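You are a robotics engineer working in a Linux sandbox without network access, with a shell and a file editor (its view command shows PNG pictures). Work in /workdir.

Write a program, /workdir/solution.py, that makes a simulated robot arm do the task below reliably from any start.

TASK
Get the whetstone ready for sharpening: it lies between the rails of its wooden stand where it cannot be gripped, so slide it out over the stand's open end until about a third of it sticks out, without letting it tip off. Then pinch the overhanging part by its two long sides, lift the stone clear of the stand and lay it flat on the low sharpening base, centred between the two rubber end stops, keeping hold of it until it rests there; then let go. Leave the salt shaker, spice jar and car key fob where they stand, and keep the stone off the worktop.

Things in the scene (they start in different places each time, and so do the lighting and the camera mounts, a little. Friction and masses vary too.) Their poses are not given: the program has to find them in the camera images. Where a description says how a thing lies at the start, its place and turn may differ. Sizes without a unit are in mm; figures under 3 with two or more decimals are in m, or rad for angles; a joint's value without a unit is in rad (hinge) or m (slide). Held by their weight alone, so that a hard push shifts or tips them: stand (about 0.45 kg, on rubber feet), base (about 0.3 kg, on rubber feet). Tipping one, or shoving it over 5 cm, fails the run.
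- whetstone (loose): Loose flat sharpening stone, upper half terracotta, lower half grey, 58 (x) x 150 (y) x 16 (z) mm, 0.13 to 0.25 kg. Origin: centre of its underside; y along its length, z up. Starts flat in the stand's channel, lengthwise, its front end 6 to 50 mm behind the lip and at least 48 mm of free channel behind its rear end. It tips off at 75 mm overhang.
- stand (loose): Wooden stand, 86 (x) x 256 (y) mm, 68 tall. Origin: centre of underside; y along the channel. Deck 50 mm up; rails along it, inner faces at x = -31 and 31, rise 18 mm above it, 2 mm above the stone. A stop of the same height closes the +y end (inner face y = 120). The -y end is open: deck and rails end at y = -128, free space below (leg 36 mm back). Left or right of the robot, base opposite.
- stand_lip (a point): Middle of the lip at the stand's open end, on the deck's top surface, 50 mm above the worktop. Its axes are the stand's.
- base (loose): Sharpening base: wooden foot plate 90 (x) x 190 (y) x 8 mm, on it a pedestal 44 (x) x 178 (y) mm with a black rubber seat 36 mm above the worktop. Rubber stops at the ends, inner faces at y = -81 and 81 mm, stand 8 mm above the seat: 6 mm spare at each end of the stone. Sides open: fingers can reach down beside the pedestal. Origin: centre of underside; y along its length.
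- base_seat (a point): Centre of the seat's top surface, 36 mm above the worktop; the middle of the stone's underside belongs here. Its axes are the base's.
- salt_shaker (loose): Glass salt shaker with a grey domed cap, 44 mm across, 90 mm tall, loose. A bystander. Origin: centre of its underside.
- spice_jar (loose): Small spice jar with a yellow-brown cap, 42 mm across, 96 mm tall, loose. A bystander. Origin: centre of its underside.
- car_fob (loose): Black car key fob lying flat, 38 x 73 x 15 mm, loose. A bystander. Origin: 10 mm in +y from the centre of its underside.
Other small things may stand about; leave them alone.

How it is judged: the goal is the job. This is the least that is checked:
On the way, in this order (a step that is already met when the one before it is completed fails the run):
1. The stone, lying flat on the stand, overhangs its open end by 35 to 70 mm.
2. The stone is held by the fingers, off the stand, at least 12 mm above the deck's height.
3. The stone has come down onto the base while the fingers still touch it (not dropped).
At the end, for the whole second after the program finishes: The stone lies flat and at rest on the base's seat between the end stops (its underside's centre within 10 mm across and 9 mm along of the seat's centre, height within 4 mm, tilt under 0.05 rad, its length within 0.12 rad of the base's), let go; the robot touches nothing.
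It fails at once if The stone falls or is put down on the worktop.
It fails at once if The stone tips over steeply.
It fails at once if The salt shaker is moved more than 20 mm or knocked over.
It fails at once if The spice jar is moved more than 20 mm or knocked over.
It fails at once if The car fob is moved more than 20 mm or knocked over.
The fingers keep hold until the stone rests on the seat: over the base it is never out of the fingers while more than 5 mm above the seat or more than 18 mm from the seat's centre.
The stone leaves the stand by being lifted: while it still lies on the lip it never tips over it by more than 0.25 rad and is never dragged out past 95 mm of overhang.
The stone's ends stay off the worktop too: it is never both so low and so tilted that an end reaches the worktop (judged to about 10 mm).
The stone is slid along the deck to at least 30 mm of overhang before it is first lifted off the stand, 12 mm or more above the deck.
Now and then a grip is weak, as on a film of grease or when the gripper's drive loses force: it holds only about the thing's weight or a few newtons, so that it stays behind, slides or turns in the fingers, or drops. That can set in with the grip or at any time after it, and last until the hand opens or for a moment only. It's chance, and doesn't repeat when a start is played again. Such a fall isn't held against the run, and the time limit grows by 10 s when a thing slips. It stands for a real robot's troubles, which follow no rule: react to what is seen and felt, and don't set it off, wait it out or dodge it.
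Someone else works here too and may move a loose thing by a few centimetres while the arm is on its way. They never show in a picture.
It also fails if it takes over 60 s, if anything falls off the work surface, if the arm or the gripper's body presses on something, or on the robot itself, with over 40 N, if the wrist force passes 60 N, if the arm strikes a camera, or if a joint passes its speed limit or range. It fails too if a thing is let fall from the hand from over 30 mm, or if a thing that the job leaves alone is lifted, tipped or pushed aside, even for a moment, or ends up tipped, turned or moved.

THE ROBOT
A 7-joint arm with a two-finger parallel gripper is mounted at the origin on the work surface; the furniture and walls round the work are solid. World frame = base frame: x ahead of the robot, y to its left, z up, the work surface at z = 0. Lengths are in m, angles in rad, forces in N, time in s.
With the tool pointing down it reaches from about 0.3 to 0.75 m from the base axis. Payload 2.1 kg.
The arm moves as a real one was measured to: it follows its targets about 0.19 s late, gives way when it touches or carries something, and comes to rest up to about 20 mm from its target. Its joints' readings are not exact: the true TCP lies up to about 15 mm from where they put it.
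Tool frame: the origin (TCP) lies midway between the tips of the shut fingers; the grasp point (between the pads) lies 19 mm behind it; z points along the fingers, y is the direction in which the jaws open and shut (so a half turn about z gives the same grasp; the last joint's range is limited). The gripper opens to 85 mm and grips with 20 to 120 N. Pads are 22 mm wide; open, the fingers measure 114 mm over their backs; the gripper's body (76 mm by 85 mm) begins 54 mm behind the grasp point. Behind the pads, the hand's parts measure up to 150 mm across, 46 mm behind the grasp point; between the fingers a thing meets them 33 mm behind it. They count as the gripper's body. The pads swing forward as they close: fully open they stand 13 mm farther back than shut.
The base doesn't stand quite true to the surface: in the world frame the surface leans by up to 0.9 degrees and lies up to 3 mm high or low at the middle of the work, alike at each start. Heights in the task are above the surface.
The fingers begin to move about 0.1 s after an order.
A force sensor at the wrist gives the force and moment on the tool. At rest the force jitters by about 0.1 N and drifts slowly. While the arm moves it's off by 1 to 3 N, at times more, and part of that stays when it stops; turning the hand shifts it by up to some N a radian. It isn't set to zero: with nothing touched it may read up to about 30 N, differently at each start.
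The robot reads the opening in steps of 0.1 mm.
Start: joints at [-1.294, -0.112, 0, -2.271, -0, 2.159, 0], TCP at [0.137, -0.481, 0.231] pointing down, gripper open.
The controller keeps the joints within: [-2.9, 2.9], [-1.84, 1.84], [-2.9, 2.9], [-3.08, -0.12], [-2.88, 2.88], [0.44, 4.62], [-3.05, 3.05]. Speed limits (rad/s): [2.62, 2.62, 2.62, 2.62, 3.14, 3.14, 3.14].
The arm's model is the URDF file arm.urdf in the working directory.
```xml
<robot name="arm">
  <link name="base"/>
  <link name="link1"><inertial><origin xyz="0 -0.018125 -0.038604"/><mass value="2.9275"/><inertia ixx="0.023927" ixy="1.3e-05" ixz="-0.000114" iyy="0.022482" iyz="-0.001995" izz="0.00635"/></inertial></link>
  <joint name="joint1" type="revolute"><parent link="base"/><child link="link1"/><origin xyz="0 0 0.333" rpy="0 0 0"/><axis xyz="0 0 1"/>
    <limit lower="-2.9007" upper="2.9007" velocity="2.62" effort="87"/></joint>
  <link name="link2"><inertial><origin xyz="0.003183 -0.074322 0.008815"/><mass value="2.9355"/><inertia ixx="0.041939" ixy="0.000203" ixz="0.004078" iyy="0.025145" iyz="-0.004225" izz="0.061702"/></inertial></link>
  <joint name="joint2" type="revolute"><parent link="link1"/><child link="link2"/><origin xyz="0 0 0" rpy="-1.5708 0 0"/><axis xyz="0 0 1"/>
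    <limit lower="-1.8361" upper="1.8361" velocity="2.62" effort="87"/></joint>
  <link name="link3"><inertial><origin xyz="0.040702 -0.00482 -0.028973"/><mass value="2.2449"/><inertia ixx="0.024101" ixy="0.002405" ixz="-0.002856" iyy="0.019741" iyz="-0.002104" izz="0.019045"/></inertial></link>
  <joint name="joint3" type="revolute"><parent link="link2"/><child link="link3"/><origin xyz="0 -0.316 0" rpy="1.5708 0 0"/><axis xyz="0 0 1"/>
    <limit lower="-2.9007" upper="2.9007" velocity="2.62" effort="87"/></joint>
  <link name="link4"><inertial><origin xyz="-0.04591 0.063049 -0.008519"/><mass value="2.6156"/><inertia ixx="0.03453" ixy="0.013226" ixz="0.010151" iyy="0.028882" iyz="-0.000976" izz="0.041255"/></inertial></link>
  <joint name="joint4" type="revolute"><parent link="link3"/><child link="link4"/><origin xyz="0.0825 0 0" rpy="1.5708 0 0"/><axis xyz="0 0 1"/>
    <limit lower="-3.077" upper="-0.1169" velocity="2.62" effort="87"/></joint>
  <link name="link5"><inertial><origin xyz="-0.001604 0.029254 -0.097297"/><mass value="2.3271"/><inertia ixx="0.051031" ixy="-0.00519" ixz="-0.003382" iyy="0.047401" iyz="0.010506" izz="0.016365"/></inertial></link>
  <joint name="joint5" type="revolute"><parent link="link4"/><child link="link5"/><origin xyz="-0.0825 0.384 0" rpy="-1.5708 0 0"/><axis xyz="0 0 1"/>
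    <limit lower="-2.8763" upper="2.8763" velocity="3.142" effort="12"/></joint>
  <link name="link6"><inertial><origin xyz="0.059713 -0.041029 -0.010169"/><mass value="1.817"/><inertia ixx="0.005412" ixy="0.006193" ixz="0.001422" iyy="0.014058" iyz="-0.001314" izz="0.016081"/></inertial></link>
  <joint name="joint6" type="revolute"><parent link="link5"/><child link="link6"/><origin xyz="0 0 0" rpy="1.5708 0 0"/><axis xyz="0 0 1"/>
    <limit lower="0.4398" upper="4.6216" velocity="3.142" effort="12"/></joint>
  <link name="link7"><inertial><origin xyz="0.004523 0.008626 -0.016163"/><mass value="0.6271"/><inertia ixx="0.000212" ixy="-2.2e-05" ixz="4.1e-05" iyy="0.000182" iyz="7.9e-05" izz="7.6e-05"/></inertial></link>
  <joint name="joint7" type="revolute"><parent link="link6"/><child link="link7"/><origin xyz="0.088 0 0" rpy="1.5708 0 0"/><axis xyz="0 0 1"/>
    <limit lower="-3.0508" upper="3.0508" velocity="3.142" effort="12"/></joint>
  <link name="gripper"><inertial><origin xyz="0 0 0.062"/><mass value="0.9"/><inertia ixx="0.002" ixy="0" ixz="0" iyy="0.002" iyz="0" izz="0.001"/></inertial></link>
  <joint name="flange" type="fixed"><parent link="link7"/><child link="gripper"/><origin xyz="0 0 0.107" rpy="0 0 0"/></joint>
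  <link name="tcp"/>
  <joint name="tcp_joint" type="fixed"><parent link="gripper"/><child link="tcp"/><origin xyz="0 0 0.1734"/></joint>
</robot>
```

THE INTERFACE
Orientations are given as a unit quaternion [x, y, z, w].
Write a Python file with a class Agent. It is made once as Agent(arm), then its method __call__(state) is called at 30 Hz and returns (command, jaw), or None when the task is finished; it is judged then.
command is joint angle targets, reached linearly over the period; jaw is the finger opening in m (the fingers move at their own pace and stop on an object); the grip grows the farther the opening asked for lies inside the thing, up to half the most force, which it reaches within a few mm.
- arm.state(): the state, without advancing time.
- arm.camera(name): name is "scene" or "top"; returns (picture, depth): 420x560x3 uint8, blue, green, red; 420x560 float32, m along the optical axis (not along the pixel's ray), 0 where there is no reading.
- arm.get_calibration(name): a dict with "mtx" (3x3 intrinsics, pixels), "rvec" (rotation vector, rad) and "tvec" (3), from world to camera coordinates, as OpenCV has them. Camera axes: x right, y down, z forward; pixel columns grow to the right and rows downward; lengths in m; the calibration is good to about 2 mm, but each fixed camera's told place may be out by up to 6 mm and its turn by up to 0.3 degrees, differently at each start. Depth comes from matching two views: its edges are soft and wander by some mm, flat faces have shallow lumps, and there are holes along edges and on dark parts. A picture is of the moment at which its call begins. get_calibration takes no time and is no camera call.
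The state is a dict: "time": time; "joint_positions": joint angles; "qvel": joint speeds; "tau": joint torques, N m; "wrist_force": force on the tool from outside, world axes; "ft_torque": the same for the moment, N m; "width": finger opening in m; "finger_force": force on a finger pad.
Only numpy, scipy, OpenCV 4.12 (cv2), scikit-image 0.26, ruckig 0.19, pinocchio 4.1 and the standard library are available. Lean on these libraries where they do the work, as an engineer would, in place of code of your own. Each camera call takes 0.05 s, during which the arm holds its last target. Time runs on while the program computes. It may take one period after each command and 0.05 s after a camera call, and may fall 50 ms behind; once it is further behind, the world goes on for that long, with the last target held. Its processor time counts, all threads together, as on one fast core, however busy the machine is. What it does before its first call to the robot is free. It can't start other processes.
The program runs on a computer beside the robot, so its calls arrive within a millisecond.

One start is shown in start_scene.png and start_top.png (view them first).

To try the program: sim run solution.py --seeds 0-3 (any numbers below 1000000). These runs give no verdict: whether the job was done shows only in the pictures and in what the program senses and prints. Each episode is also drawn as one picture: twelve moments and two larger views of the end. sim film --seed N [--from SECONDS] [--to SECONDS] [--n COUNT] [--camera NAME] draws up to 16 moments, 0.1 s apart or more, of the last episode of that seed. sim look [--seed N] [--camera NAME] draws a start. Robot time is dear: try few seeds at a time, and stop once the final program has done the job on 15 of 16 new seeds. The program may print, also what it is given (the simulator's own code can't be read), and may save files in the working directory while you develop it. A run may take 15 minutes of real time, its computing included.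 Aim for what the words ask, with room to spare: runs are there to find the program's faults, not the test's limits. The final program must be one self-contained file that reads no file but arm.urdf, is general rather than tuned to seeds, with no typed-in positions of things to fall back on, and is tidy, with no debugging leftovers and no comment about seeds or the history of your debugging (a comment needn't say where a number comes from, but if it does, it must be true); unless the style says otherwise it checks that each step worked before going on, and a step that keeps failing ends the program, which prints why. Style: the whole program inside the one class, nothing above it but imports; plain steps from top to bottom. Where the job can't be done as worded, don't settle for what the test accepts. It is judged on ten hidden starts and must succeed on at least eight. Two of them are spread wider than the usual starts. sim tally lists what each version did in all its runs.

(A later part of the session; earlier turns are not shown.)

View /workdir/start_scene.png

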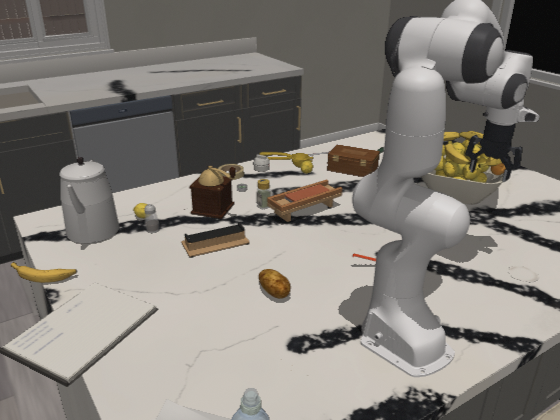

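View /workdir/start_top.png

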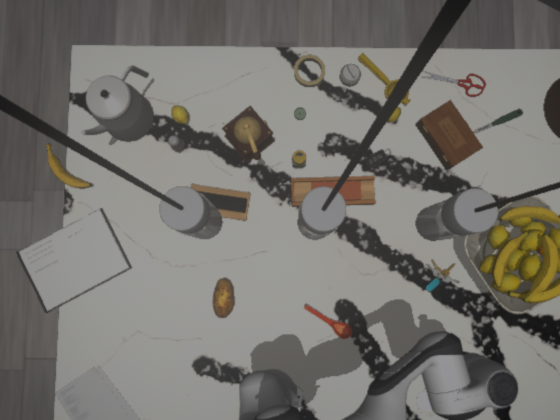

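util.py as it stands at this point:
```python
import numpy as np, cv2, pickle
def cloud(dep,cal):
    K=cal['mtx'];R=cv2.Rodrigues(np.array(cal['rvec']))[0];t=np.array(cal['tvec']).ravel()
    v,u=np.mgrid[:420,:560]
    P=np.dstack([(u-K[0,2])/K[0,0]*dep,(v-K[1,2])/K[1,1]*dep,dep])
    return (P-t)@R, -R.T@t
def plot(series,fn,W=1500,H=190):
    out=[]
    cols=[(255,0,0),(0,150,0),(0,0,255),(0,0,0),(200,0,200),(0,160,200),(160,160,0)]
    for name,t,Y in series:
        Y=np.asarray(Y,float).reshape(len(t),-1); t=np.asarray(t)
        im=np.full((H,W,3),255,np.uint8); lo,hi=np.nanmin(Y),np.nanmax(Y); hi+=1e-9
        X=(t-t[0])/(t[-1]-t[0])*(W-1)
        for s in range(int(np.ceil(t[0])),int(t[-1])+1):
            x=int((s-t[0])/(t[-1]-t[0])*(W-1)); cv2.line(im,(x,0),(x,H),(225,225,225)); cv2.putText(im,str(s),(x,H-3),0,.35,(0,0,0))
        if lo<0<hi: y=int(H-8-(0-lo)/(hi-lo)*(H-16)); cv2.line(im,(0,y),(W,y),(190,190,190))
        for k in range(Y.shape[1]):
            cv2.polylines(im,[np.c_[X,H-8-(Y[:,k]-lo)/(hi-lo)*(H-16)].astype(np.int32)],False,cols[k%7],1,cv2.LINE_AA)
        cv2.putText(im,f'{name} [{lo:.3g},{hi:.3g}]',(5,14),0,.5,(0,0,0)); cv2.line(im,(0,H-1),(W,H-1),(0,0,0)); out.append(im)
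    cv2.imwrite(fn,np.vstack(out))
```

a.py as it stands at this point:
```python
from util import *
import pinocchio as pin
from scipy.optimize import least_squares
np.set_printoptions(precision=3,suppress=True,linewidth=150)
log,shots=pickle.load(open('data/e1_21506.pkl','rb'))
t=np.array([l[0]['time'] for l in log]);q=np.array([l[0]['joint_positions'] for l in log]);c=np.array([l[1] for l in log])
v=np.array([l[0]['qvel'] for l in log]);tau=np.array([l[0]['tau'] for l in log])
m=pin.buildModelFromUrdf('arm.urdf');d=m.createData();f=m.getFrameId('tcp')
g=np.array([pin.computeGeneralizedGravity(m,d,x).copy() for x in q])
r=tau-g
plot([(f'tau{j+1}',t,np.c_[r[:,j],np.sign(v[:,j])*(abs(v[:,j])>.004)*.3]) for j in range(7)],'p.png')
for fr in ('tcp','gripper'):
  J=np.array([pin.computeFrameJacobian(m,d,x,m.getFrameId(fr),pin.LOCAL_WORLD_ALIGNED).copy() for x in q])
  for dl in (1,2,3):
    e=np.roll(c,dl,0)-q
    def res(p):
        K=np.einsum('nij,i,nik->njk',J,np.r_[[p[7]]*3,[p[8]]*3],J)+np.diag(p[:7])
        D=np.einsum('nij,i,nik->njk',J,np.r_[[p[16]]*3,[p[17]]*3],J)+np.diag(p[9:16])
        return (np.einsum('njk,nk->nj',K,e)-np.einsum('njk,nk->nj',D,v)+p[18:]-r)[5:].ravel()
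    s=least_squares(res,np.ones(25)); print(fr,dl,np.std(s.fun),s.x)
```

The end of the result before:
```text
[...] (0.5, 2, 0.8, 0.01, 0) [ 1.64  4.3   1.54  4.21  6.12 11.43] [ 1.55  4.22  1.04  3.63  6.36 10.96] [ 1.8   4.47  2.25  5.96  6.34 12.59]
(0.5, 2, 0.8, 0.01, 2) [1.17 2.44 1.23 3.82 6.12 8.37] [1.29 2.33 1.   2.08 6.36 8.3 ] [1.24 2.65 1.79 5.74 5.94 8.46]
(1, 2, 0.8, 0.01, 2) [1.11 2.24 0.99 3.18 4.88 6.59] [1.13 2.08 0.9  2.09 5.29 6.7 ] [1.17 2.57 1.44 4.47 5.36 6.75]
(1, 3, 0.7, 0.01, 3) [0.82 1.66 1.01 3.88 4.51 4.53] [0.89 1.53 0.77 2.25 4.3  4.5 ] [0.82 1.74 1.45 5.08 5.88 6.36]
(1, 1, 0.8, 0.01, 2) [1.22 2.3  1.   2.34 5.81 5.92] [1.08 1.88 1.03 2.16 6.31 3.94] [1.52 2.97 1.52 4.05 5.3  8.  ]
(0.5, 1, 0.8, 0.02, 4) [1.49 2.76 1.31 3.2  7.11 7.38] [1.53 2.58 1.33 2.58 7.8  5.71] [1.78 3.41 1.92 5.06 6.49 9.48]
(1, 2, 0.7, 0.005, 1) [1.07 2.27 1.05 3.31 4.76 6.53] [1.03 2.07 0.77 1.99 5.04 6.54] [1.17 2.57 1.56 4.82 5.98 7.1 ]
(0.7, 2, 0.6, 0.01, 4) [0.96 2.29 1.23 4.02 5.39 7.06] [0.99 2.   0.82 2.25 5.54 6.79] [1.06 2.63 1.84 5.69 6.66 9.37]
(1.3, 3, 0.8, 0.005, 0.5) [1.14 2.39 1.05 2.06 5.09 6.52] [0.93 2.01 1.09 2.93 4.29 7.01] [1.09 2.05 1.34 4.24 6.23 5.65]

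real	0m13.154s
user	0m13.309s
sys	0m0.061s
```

```bash
cd /workdir; cat > exp2.py <<'E'
import numpy as np, pickle, os, pinocchio as pin, time
from collections import deque
class Agent:
    def __init__(s, arm):
        s.arm=arm; s.m=pin.buildModelFromUrdf('arm.urdf'); s.d=s.m.createData(); s.f=s.m.getFrameId('tcp'); s.fg=s.m.getFrameId('gripper')
        s.g=s.run(); s.log=[]; s.shots=[]; s.I=np.zeros(7)
    def fk(s,q):
        pin.framesForwardKinematics(s.m,s.d,q); return s.d.oMf[s.f].copy()
    def ik(s,p,yaw,q):
        R=pin.rpy.rpyToMatrix(np.pi,0,yaw); q=q.copy()
        for _ in range(3):
            T=s.fk(q); e=np.r_[p-T.translation,pin.log3(R@T.rotation.T)]
            J=pin.computeFrameJacobian(s.m,s.d,q,s.f,pin.LOCAL_WORLD_ALIGNED); J[:,2]=0
            q+=np.linalg.lstsq(J,e,rcond=1e-4)[0]
        return q
    def __call__(s,st):
        s.st=st
        if next(s.g,1): return None
        q=st['joint_positions']; h=s.h; h.append(s.q)
        J=pin.computeFrameJacobian(s.m,s.d,q,s.fg,pin.LOCAL_WORLD_ALIGNED)
        K,D=np.diag([40,30,50,25,35,25,10.])+J.T@np.diag([400]*3+[15]*3)@J, np.diag([4,6,5,5,3,2,1.])+J.T@np.diag([37]*3+[2]*3)@J
        e=h[0]-q;v=(h[3]-h[2])*30;a=(h[3]-2*h[2]+h[1])*900
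        M=pin.crba(s.m,s.d,q)
        s.I=np.clip(s.I+2.5*K@e/30,-2.5,2.5)
        u=D@v+M@a+.75*np.array([1.1,1.1,1,1,.8,.85,.45])*np.tanh((v+2.5*e)/.01)+s.I
        s.log.append((st,e,s.fk(q).translation-s.fk(h[0]).translation,s.I))
        return s.q+e+np.linalg.solve(K,u),s.jaw
    def move(s,p,yaw,T,hold=.5):
        a=s.x.copy(); b=np.r_[p,yaw]; n=int(T*30)
        for i in range(1,n+1):
            u=i/n; u=u**3*(10-15*u+6*u*u); s.x=a+(b-a)*u
            s.q=s.ik(s.x[:3],s.x[3],s.q); yield
        for i in range(int(hold*30)): yield
        T=s.fk(s.st['joint_positions']); print(np.round((T.translation-b[:3])*1e3,1),np.round((s.st['joint_positions']-s.q)*1e3,1),np.round(s.I,1))
    def shot(s):
        d={'state':s.st}
        for c in ('scene','top'):
            d[c]=[s.arm.camera(c) for _ in range(3)]; d[c+'_cal']=s.arm.get_calibration(c)
        s.shots.append(d)
    def run(s):
        s.q=s.st['joint_positions'].copy(); s.x=np.r_[s.fk(s.q).translation,-1.294]; s.jaw=0.; s.h=deque([s.q]*4,4)
        s.shot(); Y=-np.pi/2
        yield from s.move([.45,0,.20],Y,2,0)
        yield from s.move([.45,0,.12],Y,.8); s.shot()
        pickle.dump((s.log,s.shots),open(f'data/e2_{int(time.time()*1000)%100000000}.pkl','wb'))
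E
sim run exp2.py --seeds 4-13 | grep -v drawn
cat > a.py <<'E'
from util import *
import glob
fs=sorted(glob.glob('data/e2*'))
log,shots=pickle.load(open(fs[0],'rb'))
t=np.array([l[0]['time'] for l in log])
plot([('e',t,[l[1] for l in log]),('x',t,[l[2] for l in log]),('I',t,[l[3] for l in log]),('F',t,[l[0]['wrist_force']-log[0][0]['wrist_force'] for l in log])],'p.png')
rows=[]
for f in fs:
    log,shots=pickle.load(open(f,'rb'))
    rows.append(cv2.resize(shots[1]['scene'][0][0][160:290,130:390],None,fx=3,fy=3,interpolation=cv2.INTER_CUBIC))
cv2.imwrite('m.png',np.vstack([np.hstack(rows[i:i+2]) for i in range(0,10,2)]))
E
python3 a.py
```

View /workdir/m.png

View /workdir/p.png

```text
seed 4: ran (5.2 s)
  peaks (forces smoothed over 0.04 s; joint_speed as a share of its limit): {'wrist_N': 1.54, 'joint_speed': 0.55}
  printed:
    [-1.   1.2 -0.4] [ 4.9 -0.6 -2.4 -1.1  0.  -2.   1.3] [ 0.4 -1.  -0.1  0.6  0.1  0.2  0.1]
    [-0.6  0.3 -0.2] [ 2.2 -1.3 -1.7 -2.2  0.   1.3  1.3] [-0.  -0.9  0.2  0.4  0.   0.1  0. ]
seed 5: ran (5.2 s)
  peaks (forces smoothed over 0.04 s; joint_speed as a share of its limit): {'wrist_N': 1.55, 'joint_speed': 0.55}
  printed:
    [-1.   1.2 -0.4] [ 4.9 -0.6 -2.4 -1.1  0.  -2.   1.3] [ 0.4 -1.  -0.1  0.6  0.1  0.2  0.1]
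    [-0.6  0.3 -0.2] [ 2.2 -1.3 -1.7 -2.2  0.   1.2  1.3] [-0.1 -0.9  0.2  0.4  0.   0.1  0. ]
seed 6: ran (5.2 s)
  peaks (forces smoothed over 0.04 s; joint_speed as a share of its limit): {'wrist_N': 1.54, 'joint_speed': 0.55}
  printed:
    [-1.   1.2 -0.4] [ 4.9 -0.6 -2.4 -1.1  0.  -2.   1.3] [ 0.4 -1.  -0.1  0.6  0.1  0.2  0.1]
    [-0.6  0.3 -0.2] [ 2.2 -1.3 -1.7 -2.2  0.   1.3  1.3] [-0.  -0.9  0.2  0.4  0.   0.1  0. ]
seed 7: ran (5.2 s)
  peaks (forces smoothed over 0.04 s; joint_speed as a share of its limit): {'wrist_N': 1.53, 'joint_speed': 0.55}
  printed:
    [-1.   1.2 -0.4] [ 4.9 -0.7 -2.4 -1.1  0.  -2.   1.3] [ 0.4 -1.  -0.1  0.6  0.1  0.2  0.1]
    [-0.6  0.3 -0.1] [ 2.2 -1.4 -1.7 -2.2  0.   1.3  1.3] [-0.  -0.9  0.2  0.4  0.   0.1  0. ]
seed 8: ran (5.2 s)
  peaks (forces smoothed over 0.04 s; joint_speed as a share of its limit): {'wrist_N': 1.54, 'joint_speed': 0.55}
  printed:
    [-1.   1.2 -0.4] [ 4.9 -0.6 -2.4 -1.1  0.  -2.   1.3] [ 0.4 -1.  -0.1  0.6  0.1  0.2  0.1]
    [-0.6  0.3 -0.1] [ 2.2 -1.4 -1.7 -2.2  0.   1.3  1.3] [-0.1 -0.9  0.2  0.4  0.   0.1  0. ]
seed 9: ran (5.2 s)
  peaks (forces smoothed over 0.04 s; joint_speed as a share of its limit): {'wrist_N': 1.54, 'joint_speed': 0.55}; upsets: ['base was moved 22 mm at 2.8 s']
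  printed:
    [-1.   1.2 -0.3] [ 4.9 -0.7 -2.4 -1.1  0.  -2.   1.3] [ 0.4 -1.  -0.1  0.6  0.1  0.2  0.1]
    [-0.6  0.3 -0.1] [ 2.2 -1.4 -1.7 -2.2  0.   1.3  1.3] [-0.  -0.9  0.2  0.4  0.   0.1  0. ]
seed 10: ran (5.2 s)
  peaks (forces smoothed over 0.04 s; joint_speed as a share of its limit): {'wrist_N': 1.54, 'joint_speed': 0.55}
  printed:
    [-1.   1.2 -0.3] [ 4.9 -0.6 -2.4 -1.1  0.  -2.   1.3] [ 0.4 -1.  -0.1  0.6  0.1  0.2  0.1]
    [-0.6  0.3 -0.2] [ 2.2 -1.3 -1.7 -2.2  0.   1.3  1.3] [-0.  -0.9  0.2  0.4  0.   0.1  0. ]
seed 11: ran (5.2 s)
  peaks (forces smoothed over 0.04 s; joint_speed as a share of its limit): {'wrist_N': 1.55, 'joint_speed': 0.55}
  printed:
    [-1.   1.2 -0.4] [ 4.9 -0.6 -2.4 -1.1  0.  -2.   1.3] [ 0.4 -1.  -0.1  0.6  0.1  0.2  0.1]
    [-0.6  0.3 -0.2] [ 2.2 -1.3 -1.7 -2.2  0.   1.3  1.3] [-0.  -0.9  0.2  0.4  0.   0.1  0. ]
seed 12: ran (5.2 s)
  peaks (forces smoothed over 0.04 s; joint_speed as a share of its limit): {'wrist_N': 1.53, 'joint_speed': 0.55}
  printed:
    [-1.   1.2 -0.3] [ 4.9 -0.6 -2.4 -1.1  0.  -2.   1.3] [ 0.4 -1.  -0.1  0.6  0.1  0.2  0.1]
    [-0.6  0.3 -0.1] [ 2.2 -1.4 -1.7 -2.2  0.   1.3  1.3] [-0.  -0.9  0.2  0.4  0.   0.1  0. ]
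seed 13: ran (5.2 s)
  peaks (forces smoothed over 0.04 s; joint_speed as a share of its limit): {'wrist_N': 1.54, 'joint_speed': 0.55}
  printed:
    [-1.   1.2 -0.4] [ 4.9 -0.6 -2.4 -1.1  0.  -2.   1.3] [ 0.4 -1.  -0.1  0.6  0.1  0.2  0.1]
    [-0.6  0.3 -0.2] [ 2.2 -1.4 -1.7 -2.2  0.   1.3  1.3] [-0.1 -0.9  0.2  0.4  0.   0.1  0. ]
10 run
```

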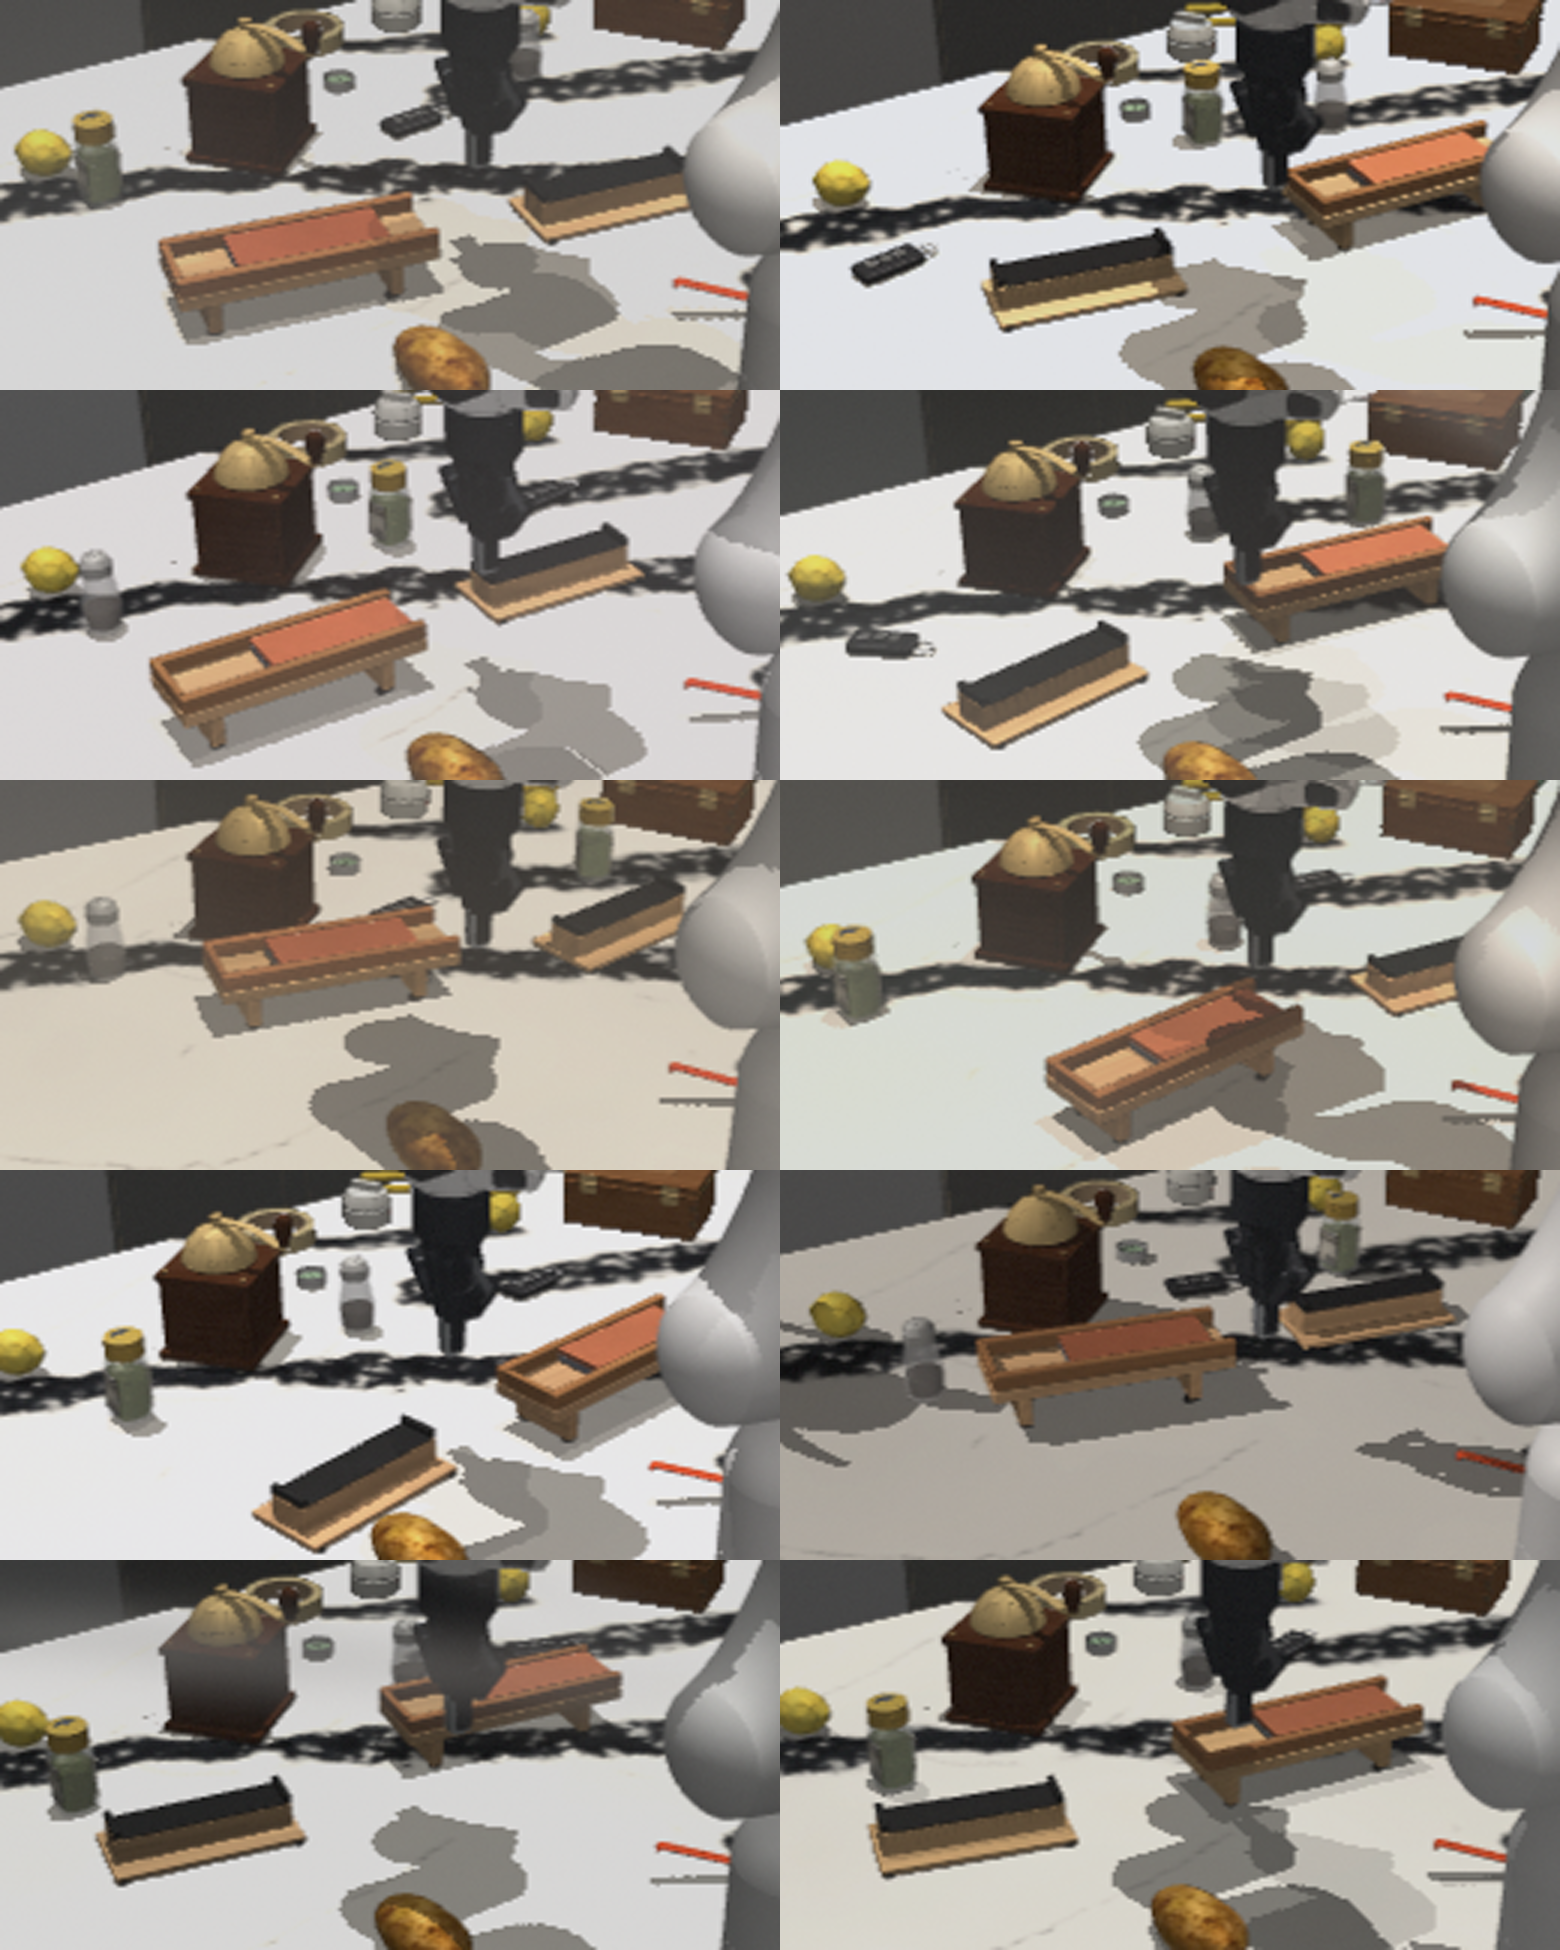

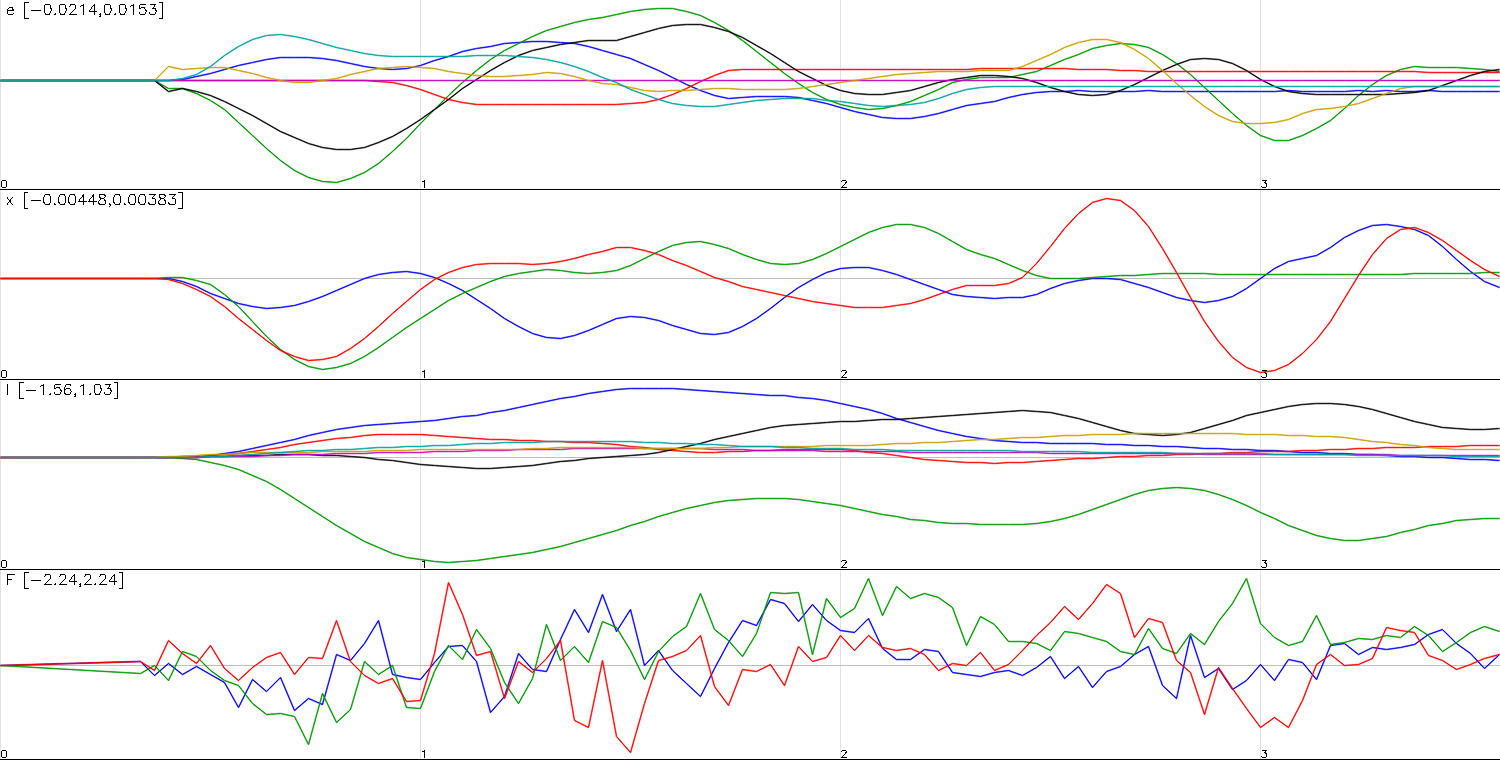

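```bash
cd /workdir; cat > vis.py <<'E'
import cv2
import numpy as np
import pinocchio as pin


class Vision:
    # Boxes (x0, x1, y0, y1, z0, z1, material) in mm, in each thing's own frame.
    SHAPES = {
        "stand": [(-43, 43, -128, 128, 38, 50, 0), (-43, -31, -128, 128, 50, 68, 0),
                  (31, 43, -128, 128, 50, 68, 0), (-31, 31, 120, 128, 50, 68, 0)],
        "base": [(-45, 45, -95, 95, 2, 8, 1), (-22, 22, -89, 89, 8, 32, 1), (-22, 22, -89, 89, 32, 36, 2),
                 (-22, 22, -89, -81, 36, 44, 2), (-22, 22, 81, 89, 36, 44, 2)],
        "stone": [(-29, 29, -75, 75, 0, 8, 3), (-29, 29, -75, 75, 8, 16, 4)],
        "tips": [(-11, 11, -8, 8, -38, 0, 5)],
    }
    CELL = 0.005
    AREA = (0.15, 0.85, -0.6, 0.6)

    def __init__(self, arm):
        self.arm = arm
        self.boxes = {n: np.array(b, float) for n, b in self.SHAPES.items()}
        for b in self.boxes.values():
            b[:, :6] /= 1000
        self.edges = {n: self.sample_edges(b) for n, b in self.boxes.items()}
        self.cameras = {}
        self.pose = {}

    @staticmethod
    def sample_edges(boxes):
        points, directions = [], []
        for box in boxes:
            span = box[:6].reshape(3, 2)
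            for axis in range(3):
                count = int(np.ptp(span[axis]) / 0.005)
                along = np.linspace(*span[axis], count + 2)[1:-1]
                for a in span[(axis + 1) % 3]:
                    for b in span[(axis + 2) % 3]:
                        points += [np.roll([s, a, b], axis) for s in along]
                        directions += [np.eye(3)[axis]] * count
        return np.array(points), np.array(directions)

    @staticmethod
    def flat_pose(x, y, z, yaw):
        return pin.SE3(pin.rpy.rpyToMatrix(0, 0, yaw), np.array([x, y, z], float))

    def look(self):
        self.views = []
        for name in ("scene", "top"):
            shots = [self.arm.camera(name) for _ in range(2)]
            picture = np.mean([s[0] for s in shots], axis=0, dtype=np.float32)
            depths = np.array([s[1] for s in shots])
            depth = depths.sum(0) / np.maximum((depths > 0).sum(0), 1).astype(np.float32)
            if name not in self.cameras:
                self.cameras[name] = self.level_camera(name, picture, depth)
            self.views.append(dict(self.cameras[name], picture=picture / self.cameras[name]["white"], depth=depth))

    def level_camera(self, name, picture, depth):
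        cal = self.arm.get_calibration(name)
        mtx = np.array(cal["mtx"])
        pose = pin.SE3(cv2.Rodrigues(np.array(cal["rvec"]))[0], np.ravel(cal["tvec"])).inverse()
        v, u = np.indices(depth.shape)
        rays = np.dstack([u, v, np.ones_like(u)]) @ np.linalg.inv(mtx).T
        p = (rays * depth[..., None])[::2, ::2] @ pose.rotation.T + pose.translation
        near = (np.abs(p - [0.5, 0, 0]) < [0.25, 0.45, 0.025]).all(-1)
        p, colours = p[near], picture[::2, ::2][near]
        terms = np.c_[p[:, 0] - 0.5, p[:, 1], np.ones(len(p))]
        keep = np.ones(len(p), bool)
        for band in (0.012, 0.008, 0.006, 0.006):
            plane = np.linalg.lstsq(terms[keep], p[keep, 2], rcond=None)[0]
            keep = np.abs(terms @ plane - p[:, 2]) < band
        turn = pin.exp3(np.array([plane[1], -plane[0], 0]))
        worktop = pin.SE3(turn, np.array([0.5, 0, plane[2]]) - turn @ [0.5, 0, 0])
        return dict(name=name, mtx=mtx, rays=rays.astype(np.float32), pose=worktop.inverse() * pose, worktop=worktop,
                    white=np.percentile(colours[keep], 70, axis=0).astype(np.float32))

    @staticmethod
    def project(view, points):
        local = (points - view["pose"].translation) @ view["pose"].rotation
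        return (local @ view["mtx"].T)[:, :2] / local[:, 2:], local[:, 2]

    @staticmethod
    def sample(image, pixels, how=cv2.INTER_LINEAR):
        return cv2.remap(image, pixels.astype(np.float32), None, how)

    def cloud(self):
        points, colours = [], []
        low, high = self.AREA[::2] + (-0.015,), self.AREA[1::2] + (0.25,)
        for view in self.views:
            p = cv2.transform(view["rays"] * view["depth"][..., None], view["pose"].homogeneous[:3])
            keep = cv2.inRange(p, low, high) > 0
            points.append(p[keep])
            colours.append(view["picture"][keep])
        return np.vstack(points), np.vstack(colours)

    @staticmethod
    def terracotta(colours):
        b, g, r = colours.T
        return (r > 1.45 * g) & (g - b < 0.55 * (r - g)) & (r > 0.3)

    def plan_view(self, points, values):
        cells = ((points[:, :2] - self.AREA[::2]) / self.CELL + 0.5).astype(int)
        shape = np.round(np.diff(self.AREA)[::2] / self.CELL).astype(int) + 1
        index = np.ravel_multi_index(cells.T, shape)
        total = np.bincount(index, values, shape.prod())
        return (total / np.maximum(np.bincount(index, None, shape.prod()), 1)).reshape(shape).astype(np.float32)

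    def match(self, evidence, width, length):
        """Best rectangle for a plan view that is positive on the thing, negative off it and 0 where hidden."""
        half = int(np.hypot(width, length) / 2 / self.CELL) + 1
        x, y = np.mgrid[-half:half + 1, -half:half + 1] * self.CELL
        best = (-np.inf,)
        around = np.maximum(evidence, 0)
        for yaw in np.linspace(-np.pi / 2, np.pi / 2, 36, endpoint=False):
            across, along = x * np.cos(yaw) + y * np.sin(yaw), y * np.cos(yaw) - x * np.sin(yaw)
            out = np.maximum(np.abs(across) - width / 2, np.abs(along) - length / 2)
            inside = np.clip(0.5 - out / self.CELL, 0, 1).astype(np.float32)
            score = cv2.filter2D(evidence, -1, inside, borderType=cv2.BORDER_CONSTANT)
            _, top, _, cell = cv2.minMaxLoc(score)
            best = max(best, (top / inside.sum(), *(np.array(cell[::-1]) * self.CELL + self.AREA[::2]), yaw))
        return best

    def cast(self, view, pixels):
        """Depth, face normal, material and owner of the modelled surface seen at each pixel."""
        rays = np.c_[pixels, np.ones(len(pixels))] @ (view["pose"].rotation @ np.linalg.inv(view["mtx"])).T
        depth, normal = np.full(len(rays), np.inf), np.zeros((len(rays), 3))
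        material = np.full(len(rays), -1)
        for name, pose in self.pose.items():
            origin, inverse = pose.actInv(view["pose"].translation), 1 / (pose.rotation.T @ rays.T + 1e-12)
            for box in self.boxes[name]:
                a, b = (box[0:6:2] - origin)[:, None] * inverse, (box[1:6:2] - origin)[:, None] * inverse
                entry = np.minimum(a, b)
                near = entry.max(0)
                hit = (near < np.maximum(a, b).min(0)) & (near < depth)
                depth[hit], material[hit] = near[hit], box[6]
                normal[hit] = pose.rotation.T[entry[:, hit].argmax(0)]
        return depth, normal, material, rays

    def face_terms(self, view, name, reach):
        """Points on the thing's faces, their normals, the measured shift along these, and its spread."""
        outline = self.project(view, self.edges[name][0] @ self.pose[name].rotation.T + self.pose[name].translation)[0]
        (u0, v0), (u1, v1) = np.clip([outline.min(0), outline.max(0) + 1], 0, view["depth"].shape[::-1]).astype(int)
        pixels = np.mgrid[u0:u1, v0:v1].reshape(2, -1).T
        pixels = pixels[pixels.sum(1) % 2 == 0]
        depth, normal, material, rays = self.cast(view, pixels)
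        seen = view["depth"][pixels[:, 1], pixels[:, 0]]
        keep = np.isin(material, self.boxes[name][:, 6]) & (np.abs(seen - depth) < reach)
        slope = (normal * rays).sum(1)[keep]
        points = view["pose"].translation + rays[keep] * depth[keep, None]
        error = (seen - depth)[keep]
        return points, normal[keep], error * slope, 0.012 * np.maximum(np.abs(slope), 0.5) * np.hypot(1, error / 0.008)

    def edge_terms(self, view, name, reach):
        """The same for the thing's visible edges, matched to colour edges up to `reach` pixels away."""
        pose = self.pose[name]
        points, directions = self.edges[name][0] @ pose.rotation.T + pose.translation, self.edges[name][1] @ pose.rotation.T
        pixels, depth = self.project(view, points)
        normal = np.cross(points - view["pose"].translation, directions)
        normal /= np.linalg.norm(normal, axis=1, keepdims=True)
        step = self.project(view, points + 0.001 * normal)[0] - pixels
        size = 0.001 / np.linalg.norm(step, axis=1)
        step *= 1000 * size[:, None]
        left, right = (self.cast(view, pixels + side * step) for side in (-0.1, 0.1))
        front = np.minimum(left[0], right[0])
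        keep = np.abs(front - depth) < 0.003
        keep &= (left[2] != right[2]) | (np.abs(left[1] - right[1]).sum(1) > 0.5) | (np.maximum(left[0], right[0]) > front + 0.01)
        seen = self.sample(view["depth"], pixels[:, None] + step[:, None] * [[-2], [0], [2]], cv2.INTER_NEAREST)
        keep &= seen.any(1) & ~((seen > 0) & (seen < depth[:, None] - 0.04)).any(1)
        if not keep.any():
            return points[keep], normal[keep], depth[keep], depth[keep]
        points, normal, size = points[keep], normal[keep], size[keep]
        offsets = np.arange(-4, 4.1, 0.25)
        profile = self.sample(view["picture"], pixels[keep, None] + step[keep, None] * offsets[:, None])
        contrast = np.linalg.norm(profile[:, 6:] - profile[:, :-6], axis=2)
        offsets = offsets[4:-4]
        peak = (contrast[:, 1:-1] >= contrast[:, :-2]) & (contrast[:, 1:-1] >= contrast[:, 2:])
        score = np.sqrt(contrast[:, 1:-1]) * peak * np.exp(-(offsets / reach) ** 2)
        shift, strength = offsets[score.argmax(1)], score.max(1) + 1e-6
        return points, normal, shift * size, 0.0012 * np.hypot(1, 0.5 / strength) * np.hypot(1, 2 * shift / reach)

    def fit(self, spreads, schedule=(0, 0, 2.5, 2, 1.5, 1.2, 1.2), align=False):
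        """Refine poses by Gauss-Newton; `spreads` says how far each may be off (x, y, z, roll, pitch, yaw)."""
        names = list(spreads)
        start = {n: self.pose[n].copy() for n in names}
        prior = np.concatenate([*spreads.values(), [0.008 if align else 0.001] * 2, [0.001]]) ** -2.0
        drift = np.zeros(3)
        support = {}
        for reach in schedule:
            moved = [np.r_[d.translation, pin.log3(d.rotation)] for d in (start[n].actInv(self.pose[n]) for n in names)]
            matrix, vector = np.diag(prior), -prior * np.concatenate(moved + [drift])
            for i, name in enumerate(names):
                support[name] = 0
                for view in self.views:
                    terms = [self.face_terms(view, name, 0.02 if reach else 0.04)]
                    support[name] += len(terms[0][0])
                    if reach:
                        terms.append(self.edge_terms(view, name, reach))
                    points, normal, shift, spread = map(np.concatenate, zip(*terms))
                    pose = self.pose[name]
                    rows = np.zeros((len(points), len(prior)))
                    rows[:, 6 * i:6 * i + 3] = normal @ pose.rotation
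                    rows[:, 6 * i + 3:6 * i + 6] = np.cross(points - pose.translation, normal) @ pose.rotation
                    rows[:, -3:] = -normal * (view["name"] == "top")
                    matrix += rows.T @ (rows / spread[:, None] ** 2)
                    vector += rows.T @ (shift / spread ** 2)
            change = np.linalg.solve(matrix, vector)
            for i, name in enumerate(names):
                self.pose[name] = self.pose[name] * pin.exp6(change[6 * i:6 * i + 6])
            drift += change[-3:]
            self.views[1]["pose"].translation += change[-3:]
        self.sd = np.sqrt(np.diag(np.linalg.inv(matrix)))
        return support
E
cat > tv.py <<'E'
from util import *
import glob,time,sys,pinocchio as pin
from vis import Vision
np.set_printoptions(precision=1,suppress=True,linewidth=170)
cv2.setNumThreads(1)
class Fake:
    def __init__(s,d): s.d=d;s.i=0
    def camera(s,n): s.i+=1; return s.d[n][s.i%len(s.d[n])]
    def get_calibration(s,n): return s.d[n+'_cal']
def overlay(V,view,c,w=110,h=70,k=4):
    pc=V.project(view,np.array([c]))[0][0].astype(int);u0,v0=max(pc[0]-w//2,0),max(pc[1]-h//2,0)
    im=np.clip(view['picture'][v0:v0+h,u0:u0+w]*210,0,255).astype(np.uint8)
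    im=cv2.resize(im,None,fx=k,fy=k,interpolation=cv2.INTER_CUBIC)
    for n in V.pose:
        p=V.edge_terms(view,n,1.2)[0]
        for u,v in V.project(view,p)[0]: cv2.circle(im,(int((u-u0+.5)*k),int((v-v0+.5)*k)),1,(255,255,0) if n=='stone' else (0,255,0),-1)
    out=np.zeros((h*k,w*k,3),np.uint8);out[:im.shape[0],:im.shape[1]]=im
    return out
def ps(T): return np.r_[T.translation*1e3,pin.rpy.matrixToRpy(T.rotation)*1e3]
if __name__=='__main__':
  rows=[]
  for f in sorted(glob.glob('data/e2*')):
    log,shots=pickle.load(open(f,'rb'))
    A=Fake(shots[0]);V=Vision(A)
    for d in shots:
        A.d=d;t0=time.time();V.look();V.pose={}
        p,c=V.cloud();z=p[:,2];t1=time.time()
        warm=c[:,2]>1.25*c[:,0]
        up=z<.085
        a=V.match(V.plan_view(p,np.where((z>.035)&(z<.078)&warm&(c[:,2]>.25),1,-1)),.086,.256)
        b=V.match(V.plan_view(p,np.where((z>.026)&(z<.05)&(c.max(1)<.45),1,np.where((z>.01)&(z<.05),0,-1))),.044,.178)
        tc=V.terracotta(c)
        s=V.match(V.plan_view(p,np.where(tc,1,np.where(z<.08,-1,0))),.058,.15);t2=time.time()
        V.pose['stand']=V.flat_pose(a[1],a[2],0,a[3]);V.pose['base']=V.flat_pose(b[1],b[2],0,b[3])
        al=V.pose['stand'].actInv(np.array([s[1],s[2],0]))[1]
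        V.pose['stone']=V.pose['stand']*V.flat_pose(0,al,.05,0)
        S=[.02,.02,.0015,1e-4,1e-4,.1]
        sup=V.fit({'stand':S,'base':S,'stone':S},align=True);t3=time.time()
        print(np.array([a[0],b[0],s[0]])*100,ps(V.pose['stand'])[[0,1,2,5]],ps(V.pose['base'])[[0,1,2,5]],ps(V.pose['stand'].actInv(V.pose['stone']))[[0,1,2,5]],list(sup.values()),np.diff([t0,t1,t2,t3])*1e3)
        if d is shots[0]: rows.append(np.hstack([overlay(V,v,V.pose[n].act(np.array([0,0,.04]))) for n in ('stand','base') for v in V.views]))
  cv2.imwrite('m.png',np.vstack(rows[:5]));cv2.imwrite('m2.png',np.vstack(rows[5:]))
E
OMP_NUM_THREADS=1 python3 tv.py
```

View /workdir/m.png

```text
[48.2 67.6 43.6] [ 489.1  183.4   -0.8 -209.4] [ 461.7 -170.8    0.2 -161.9] [ 3.1 -9.4 50.6 -7.4] [1077, 1237, 561] [ 54.7 222.5  64.8]
[46.4 74.  45.2] [ 489.2  182.9   -0.9 -210. ] [ 461.9 -170.4    0.3 -162.6] [  3.1  -8.1  50.7 -18.3] [966, 1223, 564] [ 12.7 223.1  64.7]
[58.2 76.2 11.2] [ 488.6 -191.4    0.2 -107.2] [ 550.4  173.1   -0.2 -229.8] [ 26.2 295.6  47.4   8.9] [1437, 781, 8] [ 34.  225.5  65.5]
[62.8 77.  11.9] [ 489.2 -190.3    0.1 -105.5] [ 550.9  172.6   -0.6 -229. ] [ 25.9 285.5  51.8 -62.7] [1446, 809, 5] [ 12.1 227.3  66.1]
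[48.1 67.2 53.2] [514.8 194.4  -0.8 -58. ] [ 549.2 -150.     0.7  -69. ] [ -1.4 -44.3  50.2 -12.6] [1056, 932, 667] [ 29.9 226.9  64. ]
[47.3 63.1 53.7] [514.9 194.7  -0.8 -55.1] [ 550.2 -146.2   -0.1  -71.9] [ -1.6 -44.7  49.9 -23.9] [1032, 920, 646] [ 12.  226.4  63.3]
[49.5 75.2 39.7] [ 818.9 -511.4    3.9 -986.8] [529.1 186.3  -0.3 158.4] [  2.4 -76.9  52.3 -23.3] [659, 1037, 524] [ 27.5 226.5  65.8]
[56.7 76.7 40.6] [  818.9  -512.9     4.8 -1008.6] [529.2 186.2  -0.4 157.5] [   1.7 -115.9   51.   -37.7] [844, 1047, 353] [ 12.2 226.9  63.3]
[62.1 85.7 53.9] [ 598.    86.4   -0.6 -176.4] [ 562.  -271.3    0.3  163.9] [  2.7 -11.   50.2   1.3] [1199, 1129, 697] [ 27.5 219.1  63.9]
[62.6 84.  51.3] [ 598.5   84.2   -1.1 -175.6] [ 561.9 -268.4    0.4  169.9] [  3.1 -10.5  50.5   0.9] [1210, 1157, 696] [ 11.7 218.5  63.5]
[63.6 80.1 11.9] [443.7 100.5  -0.6 144.9] [ 486.4 -266.9   -0.   -65. ] [  0.7 -76.5  50.1  13.3] [1462, 1180, 576] [ 26.6 219.9  64.8]
[38.  85.9 24.1] [  823.4  -516.6     3.6 -1015.1] [ 486.1 -267.4   -0.1  -66.6] [  -3.5  -44.5   53.3 -118.3] [641, 1126, 584] [ 11.3 216.9  60.4]
[74.2 86.4 72.2] [ 435.1 -188.7   -1.8  140.5] [446.7 141.6  -0.7 212.2] [  1.7 -24.   51.9  -5.1] [1074, 1568, 678] [ 26.8 222.8  62.8]
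[73.7 66.9 69.8] [ 434.6 -189.2   -1.5  141.8] [427.7 130.9  -0.8 211.5] [ -0.1 -24.3  51.2  17.1] [1034, 1092, 679] [ 11.3 217.7  61.5]
[55.2 67.7 49.9] [ 584.9  106.4   -1.2 -224.4] [ 584.7 -230.6    0.2 -191. ] [ -1.6 -30.6  50.4 -30. ] [1139, 1001, 702] [ 28.9 217.5  64.2]
[55.7 68.2 57.2] [ 584.5  106.7   -1.1 -235.1] [ 586.  -230.8   -0.5 -191. ] [ -1.1 -31.   50.1  -8.2] [1108, 992, 708] [ 12.3 226.7  64.7]
[42.4 67.  24.2] [ 824.2 -519.8    3.9 -991.6] [ 572.1  225.4    0.2 -200.4] [ -0.9 -24.   51.6 -20. ] [629, 936, 547] [ 30.9 226.3  64.8]
[45.6 69.5 26.6] [  822.5  -520.7     3.5 -1000.9] [ 571.7  225.2    0.4 -204.3] [ -2.1 -21.4  51.6  15. ] [656, 946, 533] [ 11.8 223.1  62.8]
[46.5 71.4 42.3] [ 497.2 -109.9   -0.4 -120.9] [ 561.6  237.2   -0.5 -254.1] [  2.4 -34.5  50.8  13.6] [977, 1023, 465] [ 32.3 230.6  62.8]
[36.1 76.4 43.5] [  819.9  -512.2     5.2 -1001.1] [ 561.3  237.8   -0.3 -254. ] [  1.8 -52.7  50.8  -2.1] [646, 1029, 621] [ 12.3 224.   65.8]
```

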